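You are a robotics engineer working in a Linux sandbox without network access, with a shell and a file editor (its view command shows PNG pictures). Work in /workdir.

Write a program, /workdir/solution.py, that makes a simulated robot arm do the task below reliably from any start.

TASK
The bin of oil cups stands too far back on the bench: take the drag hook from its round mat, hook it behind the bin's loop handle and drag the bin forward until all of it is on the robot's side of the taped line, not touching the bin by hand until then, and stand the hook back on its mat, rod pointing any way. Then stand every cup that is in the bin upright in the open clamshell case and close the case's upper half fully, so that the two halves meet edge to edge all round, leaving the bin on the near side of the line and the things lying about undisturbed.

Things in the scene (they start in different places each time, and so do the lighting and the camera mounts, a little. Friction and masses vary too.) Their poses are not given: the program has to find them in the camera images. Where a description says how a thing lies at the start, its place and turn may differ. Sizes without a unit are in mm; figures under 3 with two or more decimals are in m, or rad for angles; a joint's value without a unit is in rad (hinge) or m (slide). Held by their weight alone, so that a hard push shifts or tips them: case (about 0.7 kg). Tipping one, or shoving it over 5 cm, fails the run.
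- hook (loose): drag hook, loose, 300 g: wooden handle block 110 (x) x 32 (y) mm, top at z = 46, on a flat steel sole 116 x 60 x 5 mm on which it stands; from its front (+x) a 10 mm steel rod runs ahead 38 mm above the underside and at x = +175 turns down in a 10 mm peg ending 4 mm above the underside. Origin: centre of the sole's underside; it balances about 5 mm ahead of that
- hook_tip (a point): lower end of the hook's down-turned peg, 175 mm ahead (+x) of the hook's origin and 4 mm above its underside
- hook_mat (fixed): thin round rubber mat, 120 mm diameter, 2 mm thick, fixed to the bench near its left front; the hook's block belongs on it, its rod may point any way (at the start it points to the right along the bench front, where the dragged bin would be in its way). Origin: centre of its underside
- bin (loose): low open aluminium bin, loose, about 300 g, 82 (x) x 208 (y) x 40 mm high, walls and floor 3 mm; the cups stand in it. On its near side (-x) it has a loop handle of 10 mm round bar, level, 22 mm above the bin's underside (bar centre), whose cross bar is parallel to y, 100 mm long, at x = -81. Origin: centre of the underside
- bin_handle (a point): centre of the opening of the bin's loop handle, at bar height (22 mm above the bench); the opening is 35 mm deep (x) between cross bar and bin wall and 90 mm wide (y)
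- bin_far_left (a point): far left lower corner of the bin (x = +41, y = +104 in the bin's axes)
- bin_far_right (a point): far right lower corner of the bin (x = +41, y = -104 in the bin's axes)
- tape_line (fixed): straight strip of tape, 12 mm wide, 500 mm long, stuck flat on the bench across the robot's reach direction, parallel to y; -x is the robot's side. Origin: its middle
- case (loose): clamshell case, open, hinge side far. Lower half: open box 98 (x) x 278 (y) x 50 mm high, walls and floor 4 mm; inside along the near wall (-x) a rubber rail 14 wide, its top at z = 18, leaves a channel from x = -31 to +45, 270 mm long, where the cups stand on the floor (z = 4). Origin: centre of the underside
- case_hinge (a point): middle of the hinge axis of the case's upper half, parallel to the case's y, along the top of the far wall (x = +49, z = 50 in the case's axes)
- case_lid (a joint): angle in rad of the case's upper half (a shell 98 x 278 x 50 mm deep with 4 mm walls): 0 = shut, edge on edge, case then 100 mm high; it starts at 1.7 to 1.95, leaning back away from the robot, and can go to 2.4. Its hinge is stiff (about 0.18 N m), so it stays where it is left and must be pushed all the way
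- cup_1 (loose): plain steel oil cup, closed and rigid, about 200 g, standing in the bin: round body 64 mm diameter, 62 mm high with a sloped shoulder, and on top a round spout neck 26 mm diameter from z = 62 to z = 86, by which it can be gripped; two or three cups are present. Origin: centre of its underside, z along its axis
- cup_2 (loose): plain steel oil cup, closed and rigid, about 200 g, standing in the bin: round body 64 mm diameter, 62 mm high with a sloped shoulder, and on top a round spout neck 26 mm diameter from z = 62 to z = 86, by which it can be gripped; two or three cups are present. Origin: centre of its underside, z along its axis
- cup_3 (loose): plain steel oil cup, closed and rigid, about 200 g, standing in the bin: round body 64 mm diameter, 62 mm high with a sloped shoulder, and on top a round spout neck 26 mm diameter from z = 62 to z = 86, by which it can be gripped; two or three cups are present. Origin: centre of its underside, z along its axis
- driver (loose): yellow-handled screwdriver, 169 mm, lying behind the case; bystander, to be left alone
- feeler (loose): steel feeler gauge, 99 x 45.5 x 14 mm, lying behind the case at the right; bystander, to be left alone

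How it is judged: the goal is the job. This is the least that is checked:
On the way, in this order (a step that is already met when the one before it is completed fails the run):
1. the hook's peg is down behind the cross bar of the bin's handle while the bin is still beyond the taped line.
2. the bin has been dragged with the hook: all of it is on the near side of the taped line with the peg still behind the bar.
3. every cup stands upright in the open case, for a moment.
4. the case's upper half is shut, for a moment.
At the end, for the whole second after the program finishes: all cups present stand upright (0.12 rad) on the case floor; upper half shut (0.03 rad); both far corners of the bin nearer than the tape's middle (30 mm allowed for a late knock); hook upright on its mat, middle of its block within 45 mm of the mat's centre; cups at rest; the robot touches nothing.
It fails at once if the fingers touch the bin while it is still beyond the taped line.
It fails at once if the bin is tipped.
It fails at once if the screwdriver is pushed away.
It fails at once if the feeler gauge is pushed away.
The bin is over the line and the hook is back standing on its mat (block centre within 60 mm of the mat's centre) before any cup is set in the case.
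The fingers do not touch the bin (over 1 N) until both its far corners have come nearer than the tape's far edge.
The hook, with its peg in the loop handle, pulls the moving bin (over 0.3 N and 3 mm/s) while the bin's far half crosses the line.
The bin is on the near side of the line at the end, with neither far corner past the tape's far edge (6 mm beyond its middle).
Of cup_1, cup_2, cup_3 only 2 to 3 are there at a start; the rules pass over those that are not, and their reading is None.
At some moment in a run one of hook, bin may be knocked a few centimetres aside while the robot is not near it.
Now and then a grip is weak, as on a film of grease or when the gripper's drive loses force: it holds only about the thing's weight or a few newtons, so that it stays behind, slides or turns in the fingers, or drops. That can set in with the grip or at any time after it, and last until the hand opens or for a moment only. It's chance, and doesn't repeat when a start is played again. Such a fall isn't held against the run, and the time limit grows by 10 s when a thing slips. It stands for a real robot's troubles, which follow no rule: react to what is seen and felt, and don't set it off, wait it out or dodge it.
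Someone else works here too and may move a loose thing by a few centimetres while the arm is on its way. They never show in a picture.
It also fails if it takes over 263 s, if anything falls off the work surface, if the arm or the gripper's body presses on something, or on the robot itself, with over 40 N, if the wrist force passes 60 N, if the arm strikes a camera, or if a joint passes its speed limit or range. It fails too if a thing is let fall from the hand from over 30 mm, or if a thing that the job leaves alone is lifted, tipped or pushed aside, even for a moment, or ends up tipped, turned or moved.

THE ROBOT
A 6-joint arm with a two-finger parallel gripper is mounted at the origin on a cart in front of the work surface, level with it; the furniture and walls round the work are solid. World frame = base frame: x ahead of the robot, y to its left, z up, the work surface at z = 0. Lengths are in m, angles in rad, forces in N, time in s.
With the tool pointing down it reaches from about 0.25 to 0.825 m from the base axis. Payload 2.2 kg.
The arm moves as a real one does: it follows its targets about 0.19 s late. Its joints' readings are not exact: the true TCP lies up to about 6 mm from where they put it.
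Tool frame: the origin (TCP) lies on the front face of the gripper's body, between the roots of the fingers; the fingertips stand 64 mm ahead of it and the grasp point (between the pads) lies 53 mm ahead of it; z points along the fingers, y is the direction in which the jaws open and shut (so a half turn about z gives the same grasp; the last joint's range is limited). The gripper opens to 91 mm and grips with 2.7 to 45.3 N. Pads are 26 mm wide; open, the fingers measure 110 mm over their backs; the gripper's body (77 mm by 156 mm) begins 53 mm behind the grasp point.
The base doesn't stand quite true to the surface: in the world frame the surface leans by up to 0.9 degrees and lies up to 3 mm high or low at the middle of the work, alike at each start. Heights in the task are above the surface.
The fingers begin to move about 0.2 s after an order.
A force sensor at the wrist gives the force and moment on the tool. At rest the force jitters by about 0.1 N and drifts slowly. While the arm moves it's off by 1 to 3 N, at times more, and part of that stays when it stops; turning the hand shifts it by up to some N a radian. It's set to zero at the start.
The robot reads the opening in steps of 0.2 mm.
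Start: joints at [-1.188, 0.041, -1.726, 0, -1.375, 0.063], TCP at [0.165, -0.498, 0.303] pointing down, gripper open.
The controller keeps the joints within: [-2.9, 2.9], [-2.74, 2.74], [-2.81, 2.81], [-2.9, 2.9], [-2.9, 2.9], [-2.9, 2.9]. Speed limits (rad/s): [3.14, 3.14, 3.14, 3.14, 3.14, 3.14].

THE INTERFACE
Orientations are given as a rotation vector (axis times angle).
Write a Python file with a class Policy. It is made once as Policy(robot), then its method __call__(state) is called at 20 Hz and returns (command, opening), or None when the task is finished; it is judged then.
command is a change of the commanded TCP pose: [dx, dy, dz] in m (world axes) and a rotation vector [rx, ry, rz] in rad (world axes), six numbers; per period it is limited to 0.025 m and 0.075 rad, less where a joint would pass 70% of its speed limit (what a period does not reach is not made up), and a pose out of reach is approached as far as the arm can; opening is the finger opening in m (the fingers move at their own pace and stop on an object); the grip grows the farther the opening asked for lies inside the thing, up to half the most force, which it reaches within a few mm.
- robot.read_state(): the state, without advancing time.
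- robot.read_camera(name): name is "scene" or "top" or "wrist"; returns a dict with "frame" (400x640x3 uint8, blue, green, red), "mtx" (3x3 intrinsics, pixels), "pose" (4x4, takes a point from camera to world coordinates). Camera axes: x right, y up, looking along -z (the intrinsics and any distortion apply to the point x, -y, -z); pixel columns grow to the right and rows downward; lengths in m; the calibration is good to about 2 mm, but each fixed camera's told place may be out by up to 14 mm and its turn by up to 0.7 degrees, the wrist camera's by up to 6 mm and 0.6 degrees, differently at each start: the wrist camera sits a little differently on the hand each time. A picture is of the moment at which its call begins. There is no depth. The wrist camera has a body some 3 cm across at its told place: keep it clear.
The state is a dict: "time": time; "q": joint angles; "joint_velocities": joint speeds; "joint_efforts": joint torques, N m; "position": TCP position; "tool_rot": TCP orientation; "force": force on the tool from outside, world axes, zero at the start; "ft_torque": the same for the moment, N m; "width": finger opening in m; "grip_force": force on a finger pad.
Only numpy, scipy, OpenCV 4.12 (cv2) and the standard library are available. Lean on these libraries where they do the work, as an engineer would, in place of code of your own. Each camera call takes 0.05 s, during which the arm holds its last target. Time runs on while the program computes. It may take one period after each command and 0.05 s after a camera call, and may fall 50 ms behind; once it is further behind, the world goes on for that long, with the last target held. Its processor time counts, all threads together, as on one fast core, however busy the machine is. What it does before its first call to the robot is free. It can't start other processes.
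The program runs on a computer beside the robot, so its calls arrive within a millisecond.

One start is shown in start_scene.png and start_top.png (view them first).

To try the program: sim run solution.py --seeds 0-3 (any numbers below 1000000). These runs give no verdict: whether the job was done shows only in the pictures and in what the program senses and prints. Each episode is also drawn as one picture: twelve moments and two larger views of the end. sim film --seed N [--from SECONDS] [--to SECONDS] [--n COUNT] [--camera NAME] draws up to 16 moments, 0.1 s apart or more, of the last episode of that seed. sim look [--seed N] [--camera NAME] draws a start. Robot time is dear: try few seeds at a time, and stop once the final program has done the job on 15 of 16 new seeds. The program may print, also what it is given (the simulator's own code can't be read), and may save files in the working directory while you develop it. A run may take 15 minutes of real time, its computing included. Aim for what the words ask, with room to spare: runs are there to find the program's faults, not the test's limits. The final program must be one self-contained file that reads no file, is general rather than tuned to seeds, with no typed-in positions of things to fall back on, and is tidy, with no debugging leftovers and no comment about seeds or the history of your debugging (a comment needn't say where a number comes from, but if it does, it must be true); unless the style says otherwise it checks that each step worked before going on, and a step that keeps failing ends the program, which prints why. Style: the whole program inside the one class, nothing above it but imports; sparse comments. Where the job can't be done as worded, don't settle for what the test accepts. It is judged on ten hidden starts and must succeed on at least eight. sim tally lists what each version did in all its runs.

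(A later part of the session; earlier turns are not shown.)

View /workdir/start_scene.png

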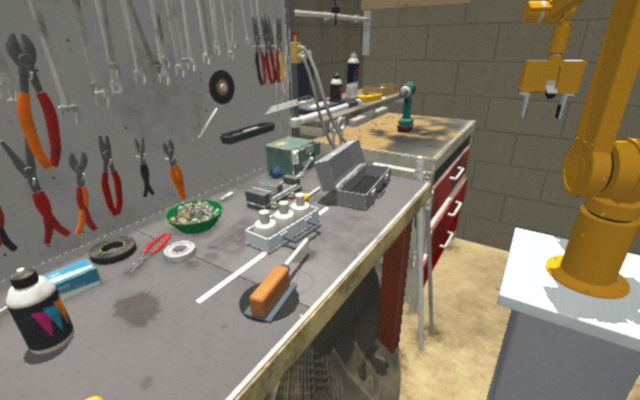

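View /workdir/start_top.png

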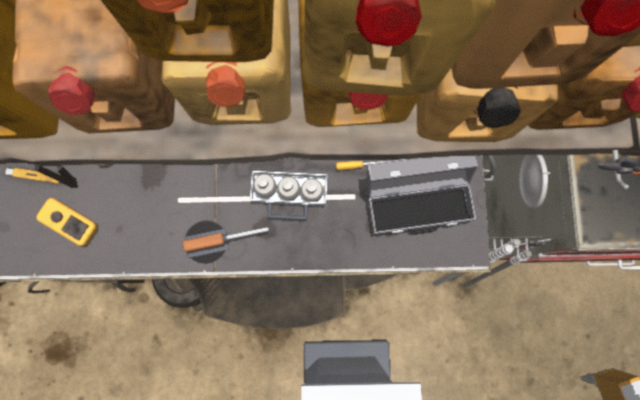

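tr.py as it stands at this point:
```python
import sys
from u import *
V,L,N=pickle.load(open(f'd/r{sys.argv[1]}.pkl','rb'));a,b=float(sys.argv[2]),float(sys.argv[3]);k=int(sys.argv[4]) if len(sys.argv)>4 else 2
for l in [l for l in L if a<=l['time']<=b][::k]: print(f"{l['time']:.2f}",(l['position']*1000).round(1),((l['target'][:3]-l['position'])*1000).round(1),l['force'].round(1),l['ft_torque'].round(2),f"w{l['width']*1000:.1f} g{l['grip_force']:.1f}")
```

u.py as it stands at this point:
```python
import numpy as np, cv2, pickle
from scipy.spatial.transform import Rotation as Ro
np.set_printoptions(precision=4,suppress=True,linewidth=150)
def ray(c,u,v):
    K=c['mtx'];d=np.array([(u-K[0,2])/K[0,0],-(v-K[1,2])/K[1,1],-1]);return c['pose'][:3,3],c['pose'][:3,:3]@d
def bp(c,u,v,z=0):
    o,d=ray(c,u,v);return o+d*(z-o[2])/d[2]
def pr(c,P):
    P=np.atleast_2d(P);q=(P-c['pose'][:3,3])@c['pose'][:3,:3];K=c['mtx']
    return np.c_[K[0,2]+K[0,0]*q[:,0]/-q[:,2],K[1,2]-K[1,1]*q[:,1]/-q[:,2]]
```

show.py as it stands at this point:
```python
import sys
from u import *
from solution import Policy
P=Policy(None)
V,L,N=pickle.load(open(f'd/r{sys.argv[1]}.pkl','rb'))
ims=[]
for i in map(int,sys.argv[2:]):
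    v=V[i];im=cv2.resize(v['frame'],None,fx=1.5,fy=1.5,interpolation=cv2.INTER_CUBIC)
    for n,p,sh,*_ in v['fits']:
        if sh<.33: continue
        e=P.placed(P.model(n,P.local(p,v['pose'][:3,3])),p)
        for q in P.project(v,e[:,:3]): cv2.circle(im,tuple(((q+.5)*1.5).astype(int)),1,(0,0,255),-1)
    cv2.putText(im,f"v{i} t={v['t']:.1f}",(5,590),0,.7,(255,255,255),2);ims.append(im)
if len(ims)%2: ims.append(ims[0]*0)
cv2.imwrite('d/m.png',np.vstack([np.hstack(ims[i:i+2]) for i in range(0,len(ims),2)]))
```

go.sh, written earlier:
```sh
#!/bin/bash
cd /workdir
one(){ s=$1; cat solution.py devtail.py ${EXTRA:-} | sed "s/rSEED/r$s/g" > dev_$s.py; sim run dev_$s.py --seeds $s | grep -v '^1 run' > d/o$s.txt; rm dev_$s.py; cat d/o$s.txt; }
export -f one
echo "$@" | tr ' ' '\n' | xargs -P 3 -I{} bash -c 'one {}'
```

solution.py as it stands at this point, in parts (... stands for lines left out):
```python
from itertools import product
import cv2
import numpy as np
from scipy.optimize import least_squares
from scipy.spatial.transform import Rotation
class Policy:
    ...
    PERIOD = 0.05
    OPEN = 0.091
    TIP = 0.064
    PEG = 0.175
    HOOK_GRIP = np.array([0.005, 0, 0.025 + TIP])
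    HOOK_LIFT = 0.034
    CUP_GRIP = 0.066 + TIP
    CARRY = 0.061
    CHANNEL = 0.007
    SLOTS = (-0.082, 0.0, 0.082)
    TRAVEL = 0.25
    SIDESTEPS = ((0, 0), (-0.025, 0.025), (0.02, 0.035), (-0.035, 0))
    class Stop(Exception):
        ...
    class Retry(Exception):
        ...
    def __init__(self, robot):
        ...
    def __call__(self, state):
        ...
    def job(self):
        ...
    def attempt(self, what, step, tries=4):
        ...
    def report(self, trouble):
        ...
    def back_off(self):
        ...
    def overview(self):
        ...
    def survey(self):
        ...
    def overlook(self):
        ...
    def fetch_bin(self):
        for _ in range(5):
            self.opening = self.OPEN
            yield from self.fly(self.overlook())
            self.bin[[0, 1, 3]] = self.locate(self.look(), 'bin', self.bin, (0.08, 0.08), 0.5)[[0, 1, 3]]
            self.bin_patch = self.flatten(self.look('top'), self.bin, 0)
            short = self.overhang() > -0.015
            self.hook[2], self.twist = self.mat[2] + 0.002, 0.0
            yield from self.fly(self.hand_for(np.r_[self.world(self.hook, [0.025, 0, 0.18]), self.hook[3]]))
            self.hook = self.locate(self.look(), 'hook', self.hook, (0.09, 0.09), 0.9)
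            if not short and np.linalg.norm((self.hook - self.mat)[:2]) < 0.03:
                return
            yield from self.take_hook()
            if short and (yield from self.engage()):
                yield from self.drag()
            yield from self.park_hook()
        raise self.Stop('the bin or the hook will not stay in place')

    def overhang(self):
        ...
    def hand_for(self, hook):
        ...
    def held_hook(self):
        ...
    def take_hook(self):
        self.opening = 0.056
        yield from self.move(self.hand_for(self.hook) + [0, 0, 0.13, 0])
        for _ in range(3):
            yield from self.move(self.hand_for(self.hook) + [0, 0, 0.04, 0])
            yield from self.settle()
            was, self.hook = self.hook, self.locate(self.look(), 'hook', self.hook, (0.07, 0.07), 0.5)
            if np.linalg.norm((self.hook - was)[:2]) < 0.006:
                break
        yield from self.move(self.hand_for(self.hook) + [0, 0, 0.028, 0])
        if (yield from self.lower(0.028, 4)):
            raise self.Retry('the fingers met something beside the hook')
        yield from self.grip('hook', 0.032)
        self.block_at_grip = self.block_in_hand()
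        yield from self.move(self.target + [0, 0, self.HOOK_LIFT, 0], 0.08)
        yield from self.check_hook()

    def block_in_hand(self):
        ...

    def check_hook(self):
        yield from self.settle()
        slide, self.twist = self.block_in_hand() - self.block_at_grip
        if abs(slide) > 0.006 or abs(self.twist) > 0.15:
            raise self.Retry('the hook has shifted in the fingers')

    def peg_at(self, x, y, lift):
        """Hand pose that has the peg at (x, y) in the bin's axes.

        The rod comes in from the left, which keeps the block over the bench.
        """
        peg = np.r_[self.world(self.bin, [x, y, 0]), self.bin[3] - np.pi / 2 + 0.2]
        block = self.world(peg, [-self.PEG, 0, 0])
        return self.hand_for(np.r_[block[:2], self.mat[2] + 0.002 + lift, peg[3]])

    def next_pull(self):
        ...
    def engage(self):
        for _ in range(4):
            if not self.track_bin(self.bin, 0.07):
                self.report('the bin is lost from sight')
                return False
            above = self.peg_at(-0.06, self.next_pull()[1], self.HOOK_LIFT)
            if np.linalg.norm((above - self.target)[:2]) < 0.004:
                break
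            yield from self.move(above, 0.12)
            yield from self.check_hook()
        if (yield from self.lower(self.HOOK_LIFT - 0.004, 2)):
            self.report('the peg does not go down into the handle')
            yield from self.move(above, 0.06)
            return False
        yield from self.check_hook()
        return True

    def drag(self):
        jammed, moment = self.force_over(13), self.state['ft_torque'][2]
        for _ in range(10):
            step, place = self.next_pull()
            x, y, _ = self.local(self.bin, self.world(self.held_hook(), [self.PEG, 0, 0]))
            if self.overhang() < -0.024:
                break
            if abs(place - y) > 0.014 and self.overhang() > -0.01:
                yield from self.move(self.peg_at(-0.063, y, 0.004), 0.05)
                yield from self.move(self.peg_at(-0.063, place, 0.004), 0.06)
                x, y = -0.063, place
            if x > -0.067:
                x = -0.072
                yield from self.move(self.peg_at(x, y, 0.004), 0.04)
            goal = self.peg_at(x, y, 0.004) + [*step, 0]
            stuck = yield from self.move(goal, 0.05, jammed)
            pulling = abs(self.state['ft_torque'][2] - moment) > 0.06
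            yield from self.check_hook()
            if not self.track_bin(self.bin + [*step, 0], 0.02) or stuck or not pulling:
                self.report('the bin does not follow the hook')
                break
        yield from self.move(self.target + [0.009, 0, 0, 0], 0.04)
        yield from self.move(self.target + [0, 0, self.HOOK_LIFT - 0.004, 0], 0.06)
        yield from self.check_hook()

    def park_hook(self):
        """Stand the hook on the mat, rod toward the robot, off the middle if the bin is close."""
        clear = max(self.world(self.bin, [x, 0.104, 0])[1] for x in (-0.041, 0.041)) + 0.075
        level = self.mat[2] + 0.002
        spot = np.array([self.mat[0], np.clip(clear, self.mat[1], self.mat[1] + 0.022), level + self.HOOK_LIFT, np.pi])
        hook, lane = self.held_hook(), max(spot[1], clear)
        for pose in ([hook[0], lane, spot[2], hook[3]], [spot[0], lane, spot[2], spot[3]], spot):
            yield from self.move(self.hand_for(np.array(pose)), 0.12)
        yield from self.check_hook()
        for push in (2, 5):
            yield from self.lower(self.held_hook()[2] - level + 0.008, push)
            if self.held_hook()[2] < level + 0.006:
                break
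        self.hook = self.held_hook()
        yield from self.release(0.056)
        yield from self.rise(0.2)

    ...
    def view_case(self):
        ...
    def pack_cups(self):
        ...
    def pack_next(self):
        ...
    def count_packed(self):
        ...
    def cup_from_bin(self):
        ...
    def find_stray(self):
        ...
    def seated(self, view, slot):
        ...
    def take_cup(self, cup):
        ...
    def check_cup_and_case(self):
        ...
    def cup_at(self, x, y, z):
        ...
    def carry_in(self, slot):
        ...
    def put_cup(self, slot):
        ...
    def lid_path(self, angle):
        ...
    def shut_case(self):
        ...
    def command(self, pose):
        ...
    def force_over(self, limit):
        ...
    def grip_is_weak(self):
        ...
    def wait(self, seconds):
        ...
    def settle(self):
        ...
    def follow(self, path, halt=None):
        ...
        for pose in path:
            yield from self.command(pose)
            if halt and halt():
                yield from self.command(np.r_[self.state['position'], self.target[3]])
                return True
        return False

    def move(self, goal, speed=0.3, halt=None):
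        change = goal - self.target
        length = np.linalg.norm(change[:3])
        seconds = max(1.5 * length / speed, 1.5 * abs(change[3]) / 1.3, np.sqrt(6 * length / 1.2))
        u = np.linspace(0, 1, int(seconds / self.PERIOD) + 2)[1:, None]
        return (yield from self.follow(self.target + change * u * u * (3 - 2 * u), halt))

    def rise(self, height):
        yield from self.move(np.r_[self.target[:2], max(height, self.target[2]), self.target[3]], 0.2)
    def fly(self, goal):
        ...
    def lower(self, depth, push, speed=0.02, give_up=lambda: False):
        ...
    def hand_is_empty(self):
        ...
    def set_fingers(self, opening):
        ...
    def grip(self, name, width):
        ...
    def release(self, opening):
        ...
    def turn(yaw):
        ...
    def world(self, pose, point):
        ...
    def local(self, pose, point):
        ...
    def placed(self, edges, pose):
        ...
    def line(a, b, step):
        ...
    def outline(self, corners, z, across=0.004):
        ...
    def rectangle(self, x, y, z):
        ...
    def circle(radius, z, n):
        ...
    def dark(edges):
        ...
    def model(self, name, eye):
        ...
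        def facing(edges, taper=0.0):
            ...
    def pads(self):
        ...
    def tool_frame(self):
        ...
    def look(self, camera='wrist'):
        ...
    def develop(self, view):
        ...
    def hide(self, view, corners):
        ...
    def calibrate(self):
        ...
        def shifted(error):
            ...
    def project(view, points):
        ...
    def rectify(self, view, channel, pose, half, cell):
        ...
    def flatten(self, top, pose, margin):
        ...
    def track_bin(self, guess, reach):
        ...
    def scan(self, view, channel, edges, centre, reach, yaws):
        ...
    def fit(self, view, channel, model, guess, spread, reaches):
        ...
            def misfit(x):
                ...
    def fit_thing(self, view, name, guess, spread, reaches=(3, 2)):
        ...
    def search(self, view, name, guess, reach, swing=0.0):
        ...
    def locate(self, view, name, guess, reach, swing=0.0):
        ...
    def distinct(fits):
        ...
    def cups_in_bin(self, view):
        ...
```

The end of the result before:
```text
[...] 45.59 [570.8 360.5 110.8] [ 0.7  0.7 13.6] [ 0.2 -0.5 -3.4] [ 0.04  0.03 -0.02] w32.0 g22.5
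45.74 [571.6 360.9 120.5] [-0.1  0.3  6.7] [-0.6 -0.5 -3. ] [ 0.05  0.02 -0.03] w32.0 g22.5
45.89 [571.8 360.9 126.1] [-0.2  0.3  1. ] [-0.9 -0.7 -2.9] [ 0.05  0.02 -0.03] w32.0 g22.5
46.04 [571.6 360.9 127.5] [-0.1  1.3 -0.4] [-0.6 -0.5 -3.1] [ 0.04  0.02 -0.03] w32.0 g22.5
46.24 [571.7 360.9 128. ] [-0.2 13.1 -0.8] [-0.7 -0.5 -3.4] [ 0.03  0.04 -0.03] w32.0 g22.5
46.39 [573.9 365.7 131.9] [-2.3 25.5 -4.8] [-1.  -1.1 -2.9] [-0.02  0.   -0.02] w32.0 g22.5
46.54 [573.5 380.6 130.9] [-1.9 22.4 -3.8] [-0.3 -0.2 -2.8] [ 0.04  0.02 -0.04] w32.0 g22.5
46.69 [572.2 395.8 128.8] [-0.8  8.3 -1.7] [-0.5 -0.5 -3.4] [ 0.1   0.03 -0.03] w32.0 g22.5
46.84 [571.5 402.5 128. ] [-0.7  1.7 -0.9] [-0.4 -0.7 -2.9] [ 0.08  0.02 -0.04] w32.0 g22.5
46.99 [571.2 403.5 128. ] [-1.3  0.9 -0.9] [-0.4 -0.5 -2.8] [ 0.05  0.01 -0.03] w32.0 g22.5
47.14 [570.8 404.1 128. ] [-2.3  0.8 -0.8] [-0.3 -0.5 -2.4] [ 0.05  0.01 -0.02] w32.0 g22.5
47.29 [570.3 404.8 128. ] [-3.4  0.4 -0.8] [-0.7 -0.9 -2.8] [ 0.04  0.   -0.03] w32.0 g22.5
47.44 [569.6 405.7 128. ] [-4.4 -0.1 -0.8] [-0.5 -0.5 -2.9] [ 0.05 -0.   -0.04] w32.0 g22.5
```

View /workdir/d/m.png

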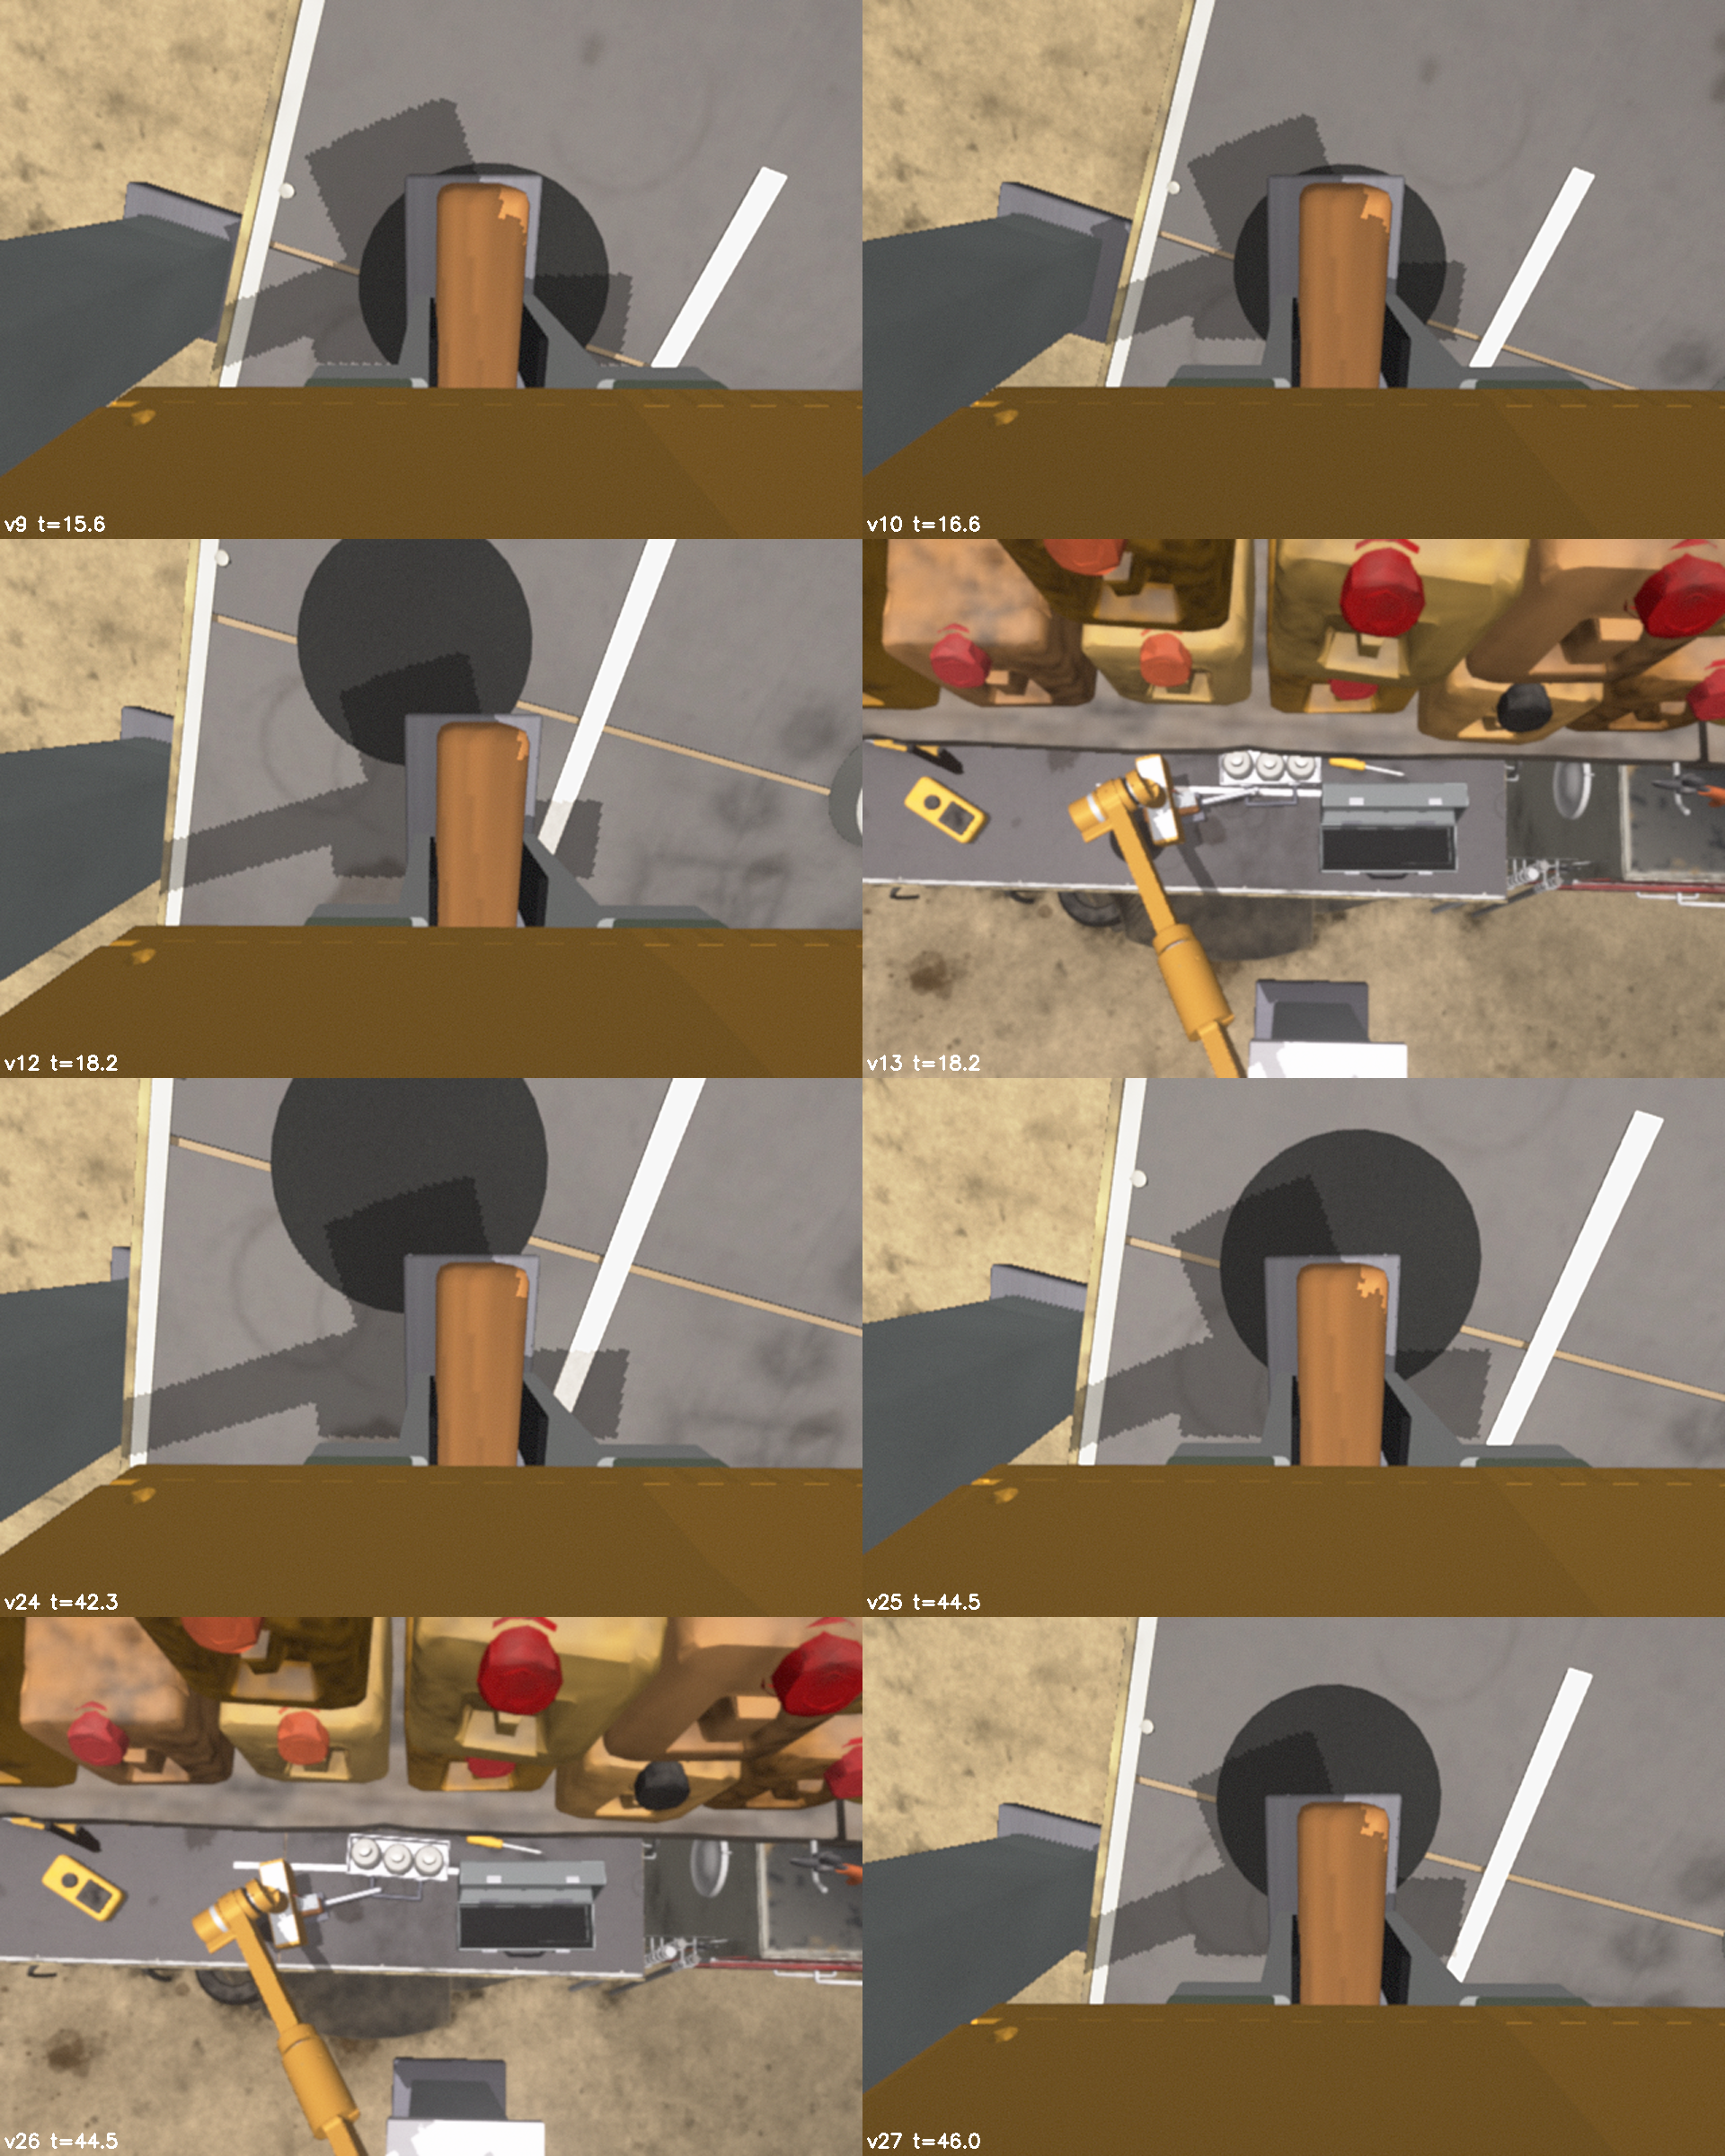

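```bash
cd /workdir; python3 tr.py 113 24.6 27.5 3; python3 tr.py 113 49.3 52 3 | awk 'NR>8'; python3 - <<'E'
from u import *
from solution import Policy
V,L,N=pickle.load(open('d/r113.pkl','rb'))
P=Policy(None);P.mount=np.eye(4)
for i in (9,10,12,14,19,20,22,24,25,27,28):
    v=V[i];P.state=v['st'];P.target=[l for l in L if l['time']>=v['t']][0]['target'];P.look=lambda c='w':P.develop(dict(v))
    print(i,P.block_in_hand())
a=np.hstack([V[i]['frame'][120:300,280:430] for i in (9,10,12,14)])
b=np.array([0.7166, 0.1395, 0.0016, 0.0687]);b2=np.array([ 0.6835,  0.1581,  0.0019, -0.0323])
t=[P.flatten(P.develop(dict(V[i])),p,10) for i,p in ((16,b),(23,b),(26,b2),(30,b2))]
t=np.hstack([cv2.resize(np.uint8(x*127+128),None,fx=5,fy=5) for x in t])
a=cv2.resize(a,(t.shape[1],int(180*t.shape[1]/600)))
cv2.imwrite('d/m.png',np.vstack([a,cv2.cvtColor(t,cv2.COLOR_GRAY2BGR)]))
E
```

View /workdir/d/m.png

```text
24.63 [553.6 408.6 128.1] [-0.5  0.2 -1. ] [-0.4  0.1 -2.9] [ 0.03 -0.01 -0.03] w31.8 g22.7
24.83 [553.3 408.5 128.1] [-0.2  0.4 -0.9] [-0.5  0.1 -3. ] [ 0.03 -0.01 -0.03] w31.8 g22.7
24.98 [553.2 408.4 128. ] [-0.2  0.4 -1.9] [-0.3  0.1 -2.9] [ 0.04 -0.01 -0.02] w31.8 g22.7
25.13 [553.1 408.7 127.9] [-0.1  0.1 -4.8] [-0.5  0.2 -2.8] [ 0.04  0.01 -0.02] w31.8 g22.7
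25.28 [553.3 408.8 127.3] [-0.3  0.  -7.1] [-0.6  0.2 -2.8] [ 0.03 -0.01 -0.03] w31.8 g22.7
25.43 [553.6 409.  126.1] [-0.6 -0.2 -9. ] [-0.5  0.  -2.5] [ 0.03 -0.   -0.03] w31.8 g22.7
25.58 [553.3 408.8 121.6] [-0.3  0.  -7.4] [-0.5 -0.1 -2.9] [ 0.03 -0.   -0.03] w31.8 g22.7
25.73 [553.1 408.6 117.2] [-0.1  0.2 -6.1] [-0.9 -0.  -2.7] [ 0.01 -0.01 -0.04] w31.8 g22.7
25.88 [553.  408.6 113.8] [-0.   0.2 -5.7] [-0.5  0.1 -2.9] [ 0.03 -0.01 -0.04] w31.8 g22.7
26.03 [553.1 408.6 110.7] [-0.   0.2 -5.6] [-0.6 -0.2 -3.1] [ 0.02 -0.01 -0.03] w31.8 g22.6
26.18 [553.1 408.6 107.7] [-0.   0.2 -5.5] [-0.5 -0.  -2.7] [ 0.03 -0.01 -0.04] w31.8 g22.7
26.33 [553.1 408.6 104.6] [-0.1  0.3 -5.5] [-0.5  0.4 -2.9] [ 0.03 -0.01 -0.04] w31.8 g22.7
26.48 [553.1 408.6 101.8] [0. 0. 0.] [-0.2 -0.8  1.4] [-0.05  0.2   0.01] w31.8 g22.7
26.63 [553.5 408.6 101.4] [-0.3 -0.   0.4] [ 1.3 -3.6  3.9] [-0.6  -0.08  0.09] w31.8 g22.7
26.78 [553.5 408.7 101.4] [-0.3 -0.1 -0.6] [ 1.5 -3.8  4. ] [-0.62 -0.09  0.1 ] w31.8 g22.7
26.93 [553.5 408.6 101.4] [-0.3 -0.1 -3.5] [ 1.2 -3.7  3.9] [-0.63 -0.09  0.1 ] w31.8 g22.7
27.08 [553.4 408.7 101.3] [-0.3 -0.1 -6.4] [ 1.2 -3.6  4. ] [-0.62 -0.09  0.1 ] w31.8 g22.7
27.23 [553.8 408.8 100.6] [0. 0. 0.] [-0.6 -7.3 15.9] [-1.04  0.18  0.05] w31.8 g22.7
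27.38 [553.8 408.7 100.5] [0.  0.  0.1] [-1.5 -6.7 16.8] [-0.93  0.33  0.04] w31.8 g22.7
50.59 [553.  408.7 111.7] [ 0.   0.1 -5.6] [-0.7  0.3 -2.7] [ 0.02 -0.01 -0.03] w32.0 g22.5
50.74 [553.  408.7 108.6] [ 0.   0.2 -5.5] [-0.9  0.3 -2.9] [ 0.03 -0.01 -0.04] w32.0 g22.5
50.89 [553.  408.7 105.6] [ 0.   0.2 -5.4] [-0.5  0.1 -2.6] [ 0.03 -0.02 -0.04] w32.0 g22.5
51.04 [553.  408.6 102.6] [ 0.   0.2 -5.4] [-0.7  0.1 -3. ] [ 0.03 -0.01 -0.04] w32.0 g22.5
51.19 [553.  408.6  99.6] [-0.   0.2 -5.5] [-0.5  0.  -2.5] [ 0.03 -0.01 -0.04] w32.0 g22.5
51.34 [553.  408.6  96.6] [ 0.   0.2 -5.5] [-0.5  0.2 -2.7] [ 0.03 -0.01 -0.04] w32.0 g22.5
51.49 [553.  408.6  94.4] [0. 0. 0.] [-3.4 -2.7  7.8] [-0.3   0.45 -0.03] w32.0 g22.5
51.64 [553.  408.6  94.3] [ 0. -0.  0.] [-4.3 -3.1 10.4] [-0.34  0.56 -0.03] w32.0 g22.5
51.79 [552.9 408.5  93.9] [0.2 0.1 0.5] [-1.  -0.3 -0.8] [-0.02  0.06 -0.03] w34.4 g0.0
51.94 [553.  408.6  94. ] [0.1 0.  0.4] [-0.3  0.1  0.2] [ 0.03 -0.02 -0.03] w49.4 g0.0
9 [0.052  0.0129]
10 [0.052  0.0098]
12 [0.052  0.0159]
14 [0.052  0.0168]
19 [0.052  0.0038]
20 [ 0.052  -0.0091]
22 [0.052  0.0032]
24 [0.052  0.0107]
25 [0.051  0.0248]
27 [0.051  0.0253]
28 [0.052  0.0291]
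```

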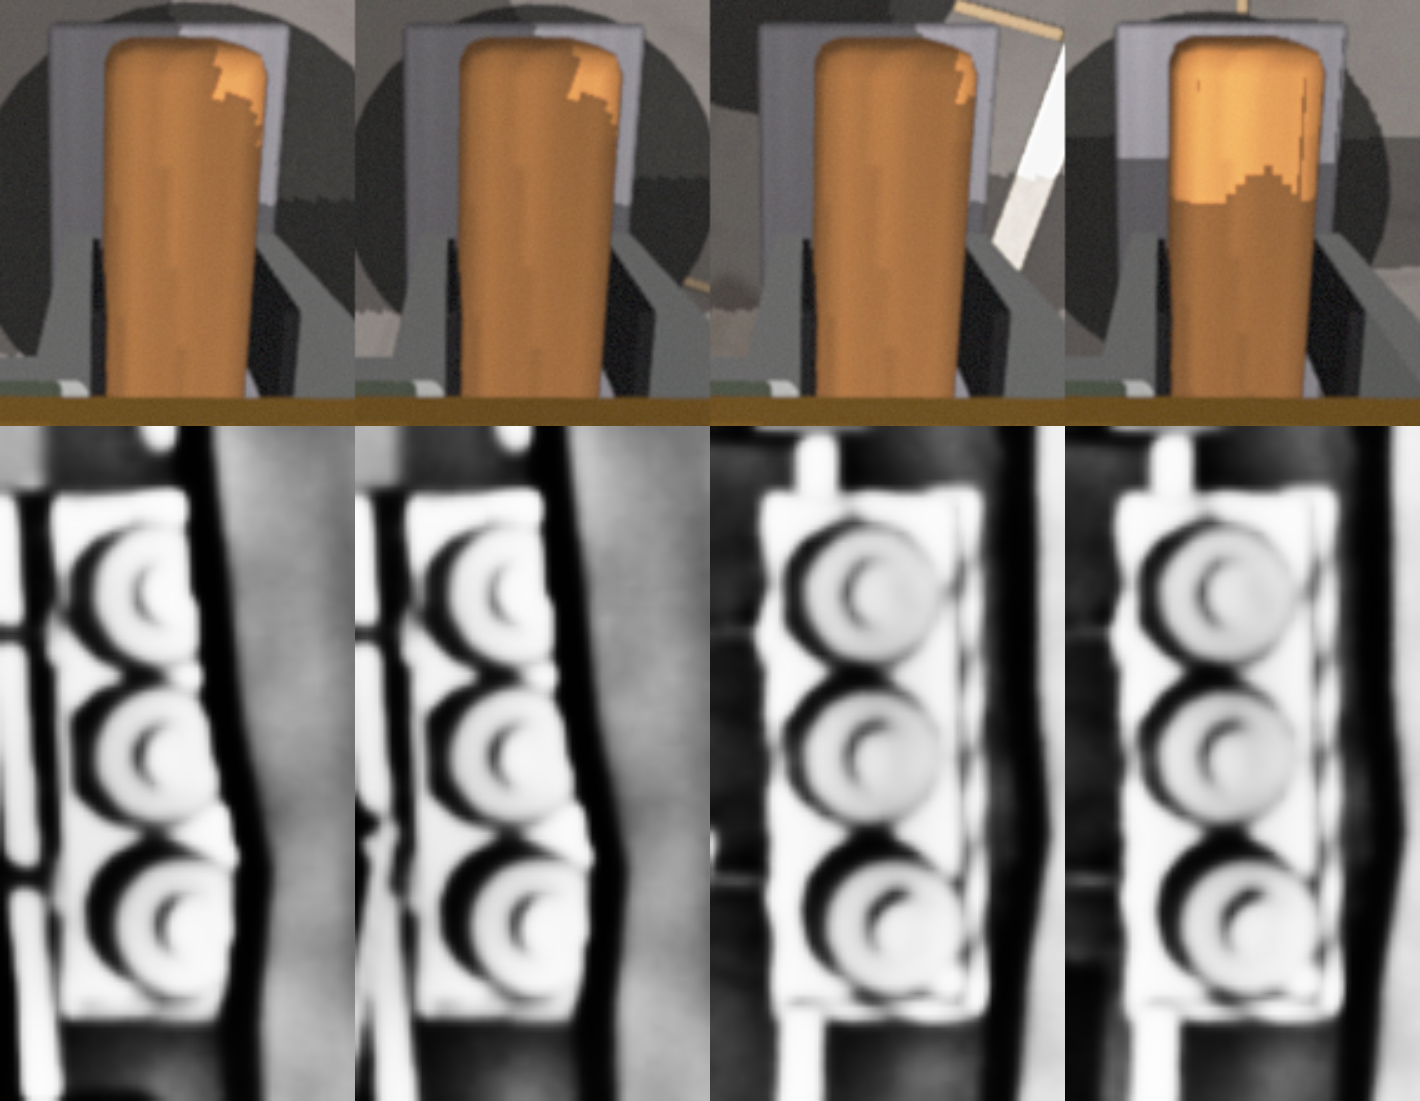

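```bash
cd /workdir; ./go.sh 112 | tail -8; python3 - <<'E'
from u import *
import glob
for f in sorted(glob.glob('d/r*.pkl')):
    V,L,N=pickle.load(open(f,'rb'))
    seg=[];cur=[]
    for l in L:
        if .030<l['width']<.034 and l['grip_force']>18 and l['position'][2]>0.118: cur.append(l['ft_torque'][2])
        elif cur: seg.append(cur);cur=[]
    if seg: print(f,[round(float(np.ptp(s)),3) for s in seg])
V,L,N=pickle.load(open('d/r112.pkl','rb'))
for i,v in enumerate(V):
    r=[(n,p,round(sh,2)) for n,p,sh,g,a in v['fits'] if n in('bin','hook','mat')]
    if r: print(i,round(v['t'],1),r)
E
```

```text
  peaks (forces smoothed over 0.04 s; joint_speed as a share of its limit): {'wrist_N': 14.25, 'joint_speed': 0.39}; upsets: ['hook knocked at 50.3 s']
  printed:
    94 s: leaving bin and hook in place: the fingers met something beside the hook
    100 s: leaving bin and hook in place: the fingers met something beside the hook
    107 s: leaving bin and hook in place: the fingers met something beside the hook
    113 s: leaving bin and hook in place: the fingers met something beside the hook
    Stopped at 114 s: leaving bin and hook in place keeps failing
seed 112 drawn, picture: /workdir/pics/film_75_112.png
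d/r1.pkl [0.016, 0.022]
d/r112.pkl [0.02, 0.024]
d/r113.pkl [0.043, 0.03, 0.051, 0.029, 0.051, 0.043]
d/r12.pkl [0.022, 0.027, 0.021]
d/r13.pkl [0.018, 0.035, 0.02]
d/r14.pkl [0.022, 0.017, 0.017, 0.022]
d/r16.pkl [0.024, 0.039]
d/r17.pkl [0.028, 0.027]
d/r18.pkl [0.021, 0.013, 0.017, 0.026]
d/r19.pkl [0.022, 0.022]
d/r2.pkl [0.018, 0.02, 0.028, 0.027]
d/r3.pkl [0.018, 0.022]
d/r4.pkl [0.023, 0.022]
d/r5.pkl [0.015, 0.04]
d/r6.pkl [0.022, 0.034, 0.025]
d/r7.pkl [0.014, 0.021, 0.014]
d/r8.pkl [0.028, 0.036]
1 0.3 [('hook', array([ 0.6112,  0.3811,  0.0039, -1.7848]), np.float64(0.89)), ('mat', array([ 0.6084,  0.3809,  0.    , -1.7848]), np.float64(0.84))]
3 5.9 [('bin', array([ 0.7104,  0.1919,  0.0019, -0.0504]), np.float64(0.83))]
4 7.6 [('mat', array([ 0.6042,  0.3689,  0.0019, -1.7848]), np.float64(0.81))]
5 8.1 [('bin', array([ 0.7104,  0.1919, -0.0013, -0.0504]), np.float64(0.88))]
7 10.3 [('hook', array([ 0.6121,  0.3777,  0.0039, -1.7803]), np.float64(1.0))]
8 12.0 [('hook', array([ 0.6112,  0.3757,  0.0039, -1.7897]), np.float64(0.73))]
25 35.7 [('bin', array([ 0.5792,  0.1975, -0.001 ,  0.009 ]), np.float64(0.86))]
27 36.6 [('hook', array([0.6073, 0.3791, 0.0039, 3.1404]), np.float64(0.85))]
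28 38.1 [('bin', array([0.5792, 0.1984, 0.0028, 0.008 ]), np.float64(0.95))]
34 56.5 [('bin', array([0.5796, 0.1979, 0.0027, 0.0061]), np.float64(0.97))]
41 88.5 [('bin', array([ 0.5792,  0.1977, -0.001 ,  0.0092]), np.float64(0.9))]
43 89.4 [('hook', array([0.6173, 0.3357, 0.0039, 3.1901]), np.float64(0.73))]
44 91.2 [('hook', array([0.6093, 0.3355, 0.0039, 3.198 ]), np.float64(0.59))]
45 91.9 [('hook', array([0.6081, 0.3353, 0.0039, 3.1953]), np.float64(0.61))]
46 95.8 [('bin', array([ 0.5795,  0.1977, -0.0012,  0.0086]), np.float64(0.91))]
48 96.8 [('hook', array([0.6081, 0.3351, 0.0039, 3.1859]), np.float64(0.9))]
49 98.6 [('hook', array([0.6056, 0.3348, 0.0039, 3.1865]), np.float64(0.75))]
50 102.3 [('bin', array([ 0.5791,  0.1969, -0.0019,  0.0088]), np.float64(0.84))]
52 103.5 [('hook', array([0.6079, 0.3348, 0.0039, 3.1855]), np.float64(0.95))]
53 105.2 [('hook', array([0.6056, 0.3348, 0.0039, 3.1871]), np.float64(0.71))]
54 108.9 [('bin', array([ 0.5796,  0.1979, -0.0007,  0.0061]), np.float64(0.95))]
56 110.0 [('hook', array([0.6081, 0.3359, 0.0039, 3.1916]), np.float64(0.88))]
57 111.7 [('hook', array([0.6055, 0.3354, 0.0039, 3.2012]), np.float64(0.75))]
```

```bash
cd /workdir; python3 tr.py 112 92.8 94.6 2; python3 show.py 112 43 44 48 49
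```

View /workdir/d/m.png

```text
92.83 [603.5 335.  121.3] [-0.4  0.1 -5.5] [ 0.1  0.3 -0.1] [ 0.03 -0.01  0.  ] w56.0 g0.0
92.93 [603.3 334.9 119.4] [-0.2  0.1 -5.5] [0.1 0.4 0.1] [ 0.02 -0.   -0.  ] w56.0 g0.0
93.03 [603.1 334.7 117.1] [ 0.   0.3 -5.3] [0.1 0.1 0.1] [ 0.02 -0.01 -0.  ] w56.0 g0.0
93.13 [603.1 334.7 115.2] [ 0.   0.3 -5.3] [-0.  0. -0.] [ 0.03 -0.01 -0.  ] w56.0 g0.0
93.23 [603.1 334.8 113.2] [ 0.   0.2 -5.3] [-0.2  0.2 -0.2] [ 0.03 -0.    0.  ] w56.0 g0.0
93.33 [603.2 334.8 111.2] [-0.   0.3 -5.4] [0.1 0.3 0.1] [ 0.02 -0.01 -0.01] w56.0 g0.0
93.43 [603.2 334.8 109.3] [-0.1  0.2 -5.5] [-0.3  0.3  0.1] [ 0.02 -0.01 -0.  ] w56.0 g0.0
93.53 [603.3 334.8 107.7] [0. 0. 0.] [-1.8 -0.4  6.7] [-0.31  0.32 -0.06] w56.0 g3.0
93.63 [603.2 334.8 107.6] [ 0.  -0.   3.4] [-2.1 -0.2 10.5] [-0.42  0.41 -0.08] w56.0 g5.2
93.73 [603.2 334.8 107.6] [ 0.  -0.  12.5] [-2.1 -0.3 10.5] [-0.42  0.41 -0.07] w56.0 g5.2
93.83 [603.2 334.8 107.8] [ 0.1  0.  25.9] [0.3 0.3 0.1] [ 0.06 -0.09  0.01] w56.0 g0.2
93.93 [601.  333.4 111.7] [ 2.2  1.4 38.8] [ 0.4  0.1 -1. ] [ 0.03 -0.03 -0.01] w56.0 g0.0
94.03 [599.7 332.6 123.1] [ 3.6  2.2 46. ] [-0.3 -0.1 -0.9] [ 0.02 -0.   -0.01] w56.0 g0.0
94.13 [601.3 333.6 142. ] [ 2.   1.3 46.6] [ 0.2  0.8 -0.2] [ 0.03 -0.02 -0.  ] w56.0 g0.0
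94.23 [602.6 334.4 162.5] [ 0.7  0.4 44.7] [ 0.6  0.3 -0.4] [ 0.03 -0.02 -0.  ] w56.0 g0.0
94.33 [603.  334.7 182.1] [ 0.2  0.1 41.9] [ 0.6  0.3 -0.5] [ 0.03 -0.02  0.  ] w56.0 g0.0
94.43 [603.1 334.7 200.6] [ 0.2  0.1 37. ] [ 0.1 -0.3  0. ] [ 0.03 -0.02  0.  ] w56.0 g0.0
94.53 [603.1 334.7 217.8] [ 0.1  0.1 28.9] [ 0.3 -0.3 -0.3] [ 0.03 -0.01  0.  ] w56.0 g0.0
```

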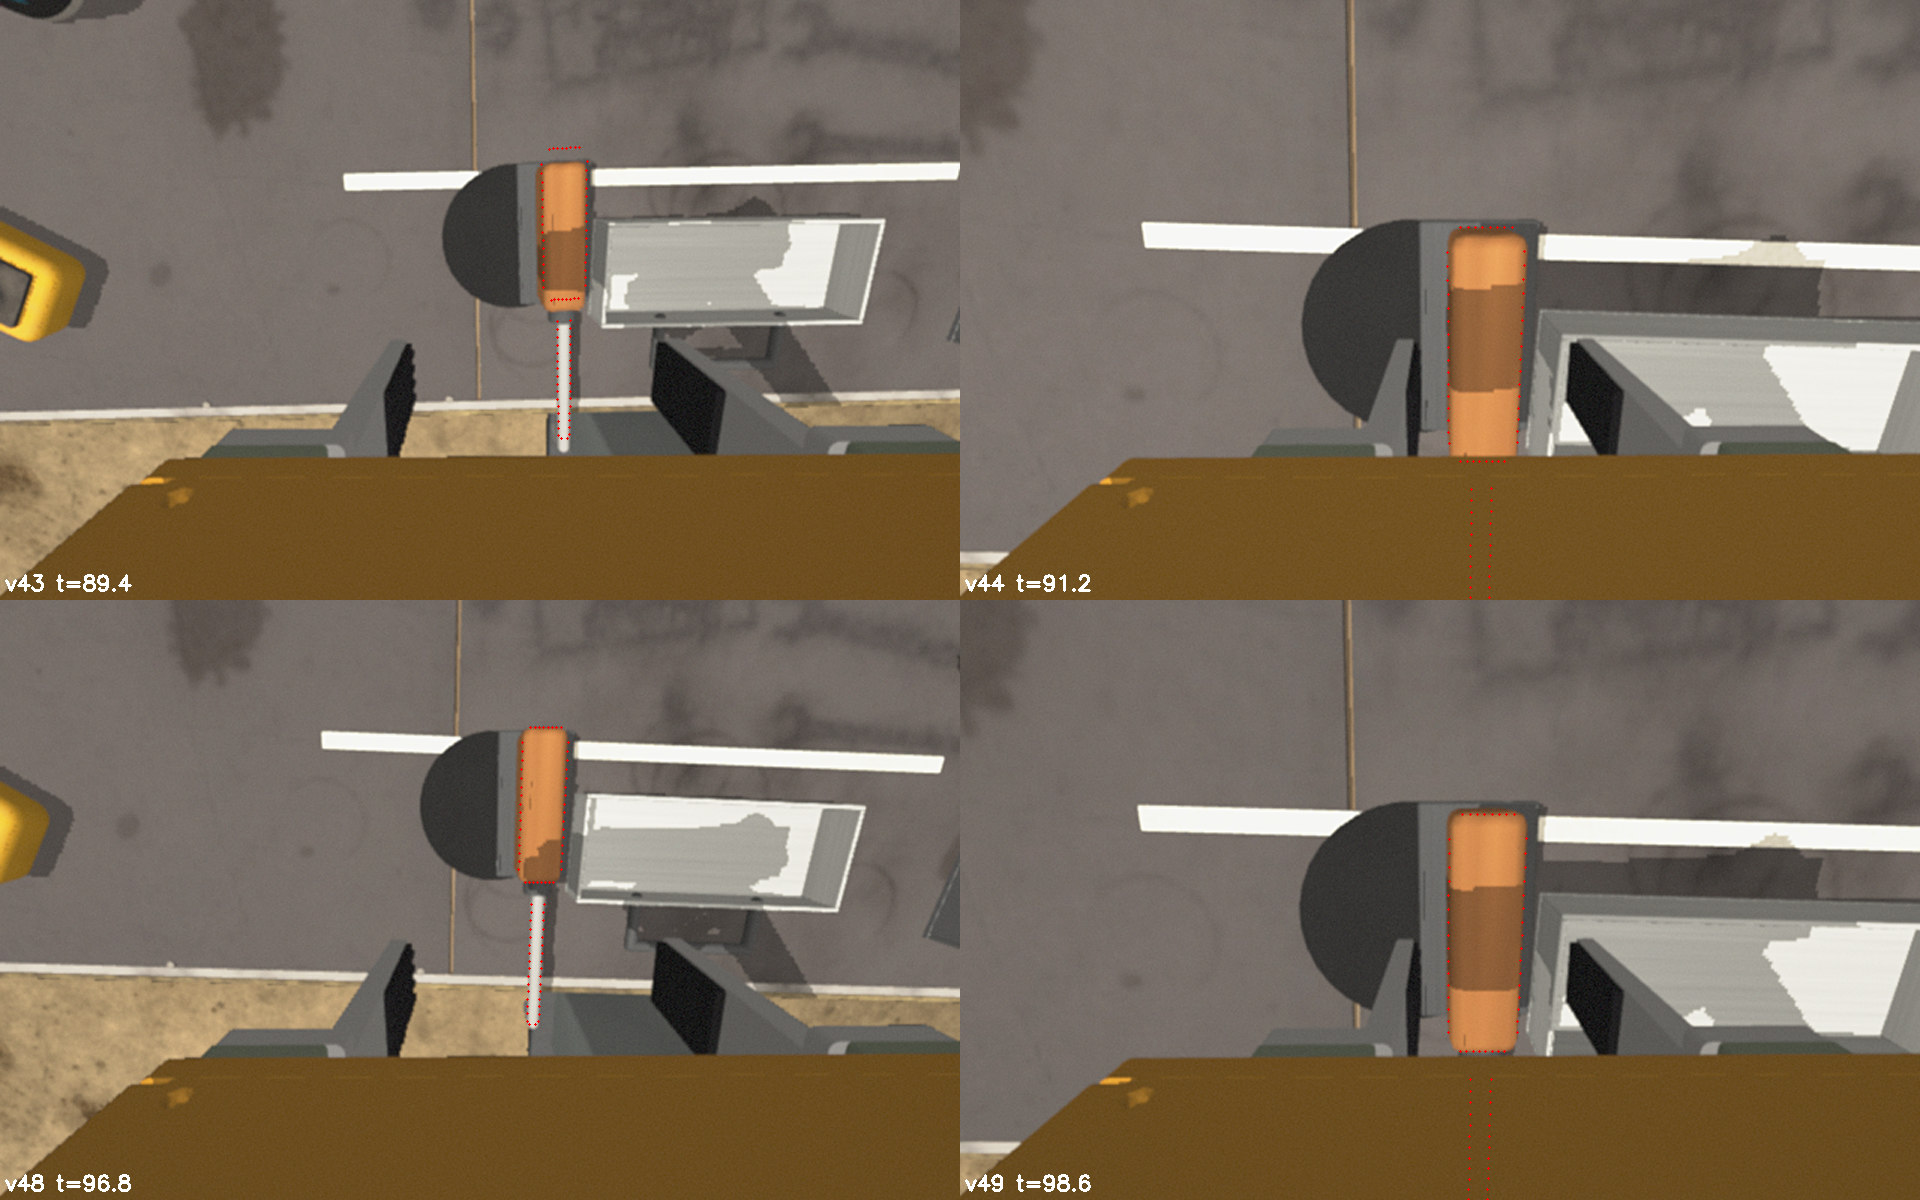

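```bash
cd /workdir; python3 - <<'E'
s=open('solution.py').read()
def rep(a,b):
    global s
    assert s.count(a)==1,a; s=s.replace(a,b)
rep('''        yield from self.move(self.hand_for(self.hook) + [0, 0, 0.028, 0])
''','''        room = np.linalg.norm(np.maximum(np.abs(self.local(self.bin, self.hook)[:2]) - [0.041, 0.104], 0))
        self.opening = np.clip(2 * (room - 0.014), 0.039, 0.056)
        yield from self.move(self.hand_for(self.hook) + [0, 0, 0.028, 0])
''')
rep('''    def peg_at(self, x, y, lift):
''','''    def carry_hook(self, goal, speed):
        """Move with the peg in the air; on feeling it catch, go back."""
        start, moment = self.target.copy(), self.state['ft_torque'][2]
        if (yield from self.move(goal, speed, lambda: abs(self.state['ft_torque'][2] - moment) > 0.15, self.PEG)):
            yield from self.move(start, speed, arm=self.PEG)
            raise self.Retry('the peg has caught on something')

    def peg_at(self, x, y, lift):
''')
rep('''            yield from self.move(above, 0.12)
''','''            yield from self.carry_hook(above, 0.12)
''')
rep('''            if short and (yield from self.engage()):
                yield from self.drag()
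''','''            if short:
                if (yield from self.engage()):
                    yield from self.drag()
                yield from self.unhook()
''')
rep('''            self.report('the peg does not go down into the handle')
            yield from self.move(above, 0.06)
''','''            self.report('the peg does not go down into the handle')
''')
rep('''        yield from self.move(self.target + [0, 0, self.HOOK_LIFT - 0.004, 0], 0.06)
        yield from self.check_hook()
''','''
    def unhook(self):
        """Lift the peg and swing it slowly out over the bar."""
        lift = self.mat[2] + 0.002 + self.HOOK_LIFT + 0.008 - self.held_hook()[2]
        yield from self.move(self.target + [0, 0, lift, 0], 0.06)
        yield from self.check_hook()
        yield from self.carry_hook(self.target - [0, 0, 0, 0.3], 0.05)
''')
rep('''        for pose in ([hook[0], lane, spot[2], hook[3]], [spot[0], lane, spot[2], spot[3]], spot):
            yield from self.move(self.hand_for(np.array(pose)), 0.12)
''','''        for pose in ([hook[0], lane, *hook[2:]], [spot[0], lane, *spot[2:]], spot):
            yield from self.carry_hook(self.hand_for(np.array(pose)), 0.15)
''')
rep('''    def move(self, goal, speed=0.3, halt=None):
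        change = goal - self.target
        length = np.linalg.norm(change[:3])
''','''    def move(self, goal, speed=0.3, halt=None, arm=0.0):
        """The speed also holds for the swing of a point that lies arm from the hand's axis."""
        change = goal - self.target
        length = np.linalg.norm(change * [1, 1, 1, arm])
''')
open('solution.py','w').write(s)
E
cat inj.py; cat i1.py
```

```text

_Dev=Policy
class Policy(_Dev):
    PLAN=PLANHERE
    def __call__(self,st):
        r=super().__call__(st)
        if r is None: return r
        t=st['time']
        if self.PLAN and self.held==self.PLAN[0][0] and t>getattr(self,'until',0)+3:
            kind,ref,val=self.PLAN[0];p=st['position']
            hit={'case':lambda:self.local(self.case,p)[1]<val and p[2]>.17,'bin':lambda:self.local(self.bin,p)[1]<val and p[2]>.17,'over':lambda:self.overhang()<val and abs(st['ft_torque'][2])>.3 and np.abs(st['joint_velocities']).max()>.05,'yaw':lambda:self.target[3]<val}[ref]()
            if hit: self.until=t+.6;self.PLAN=self.PLAN[1:];print(f'{t:.1f} INJECT',kind,ref,val);self.note('INJECT')
        if t<getattr(self,'until',0): return r[0],0.045
        if t<getattr(self,'until',0)+.01: pass
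        return r

_Dev=Policy
class Policy(_Dev):
    PLAN=[('cup','case',0.165)]
    def __call__(self,st):
        r=super().__call__(st)
        if r is None: return r
        t=st['time']
        if self.PLAN and self.held==self.PLAN[0][0] and t>getattr(self,'until',0)+3:
            kind,ref,val=self.PLAN[0];p=st['position']
            hit={'case':lambda:self.local(self.case,p)[1]<val and p[2]>.17,'bin':lambda:self.local(self.bin,p)[1]<val and p[2]>.17,'over':lambda:self.overhang()<val and abs(st['ft_torque'][2])>.3 and np.abs(st['joint_velocities']).max()>.05,'yaw':lambda:self.target[3]<val}[ref]()
            if hit: self.until=t+.6;self.PLAN=self.PLAN[1:];print(f'{t:.1f} INJECT',kind,ref,val);self.note('INJECT')
        if t<getattr(self,'until',0): return r[0],0.045
        if t<getattr(self,'until',0)+.01: pass
        return r
```

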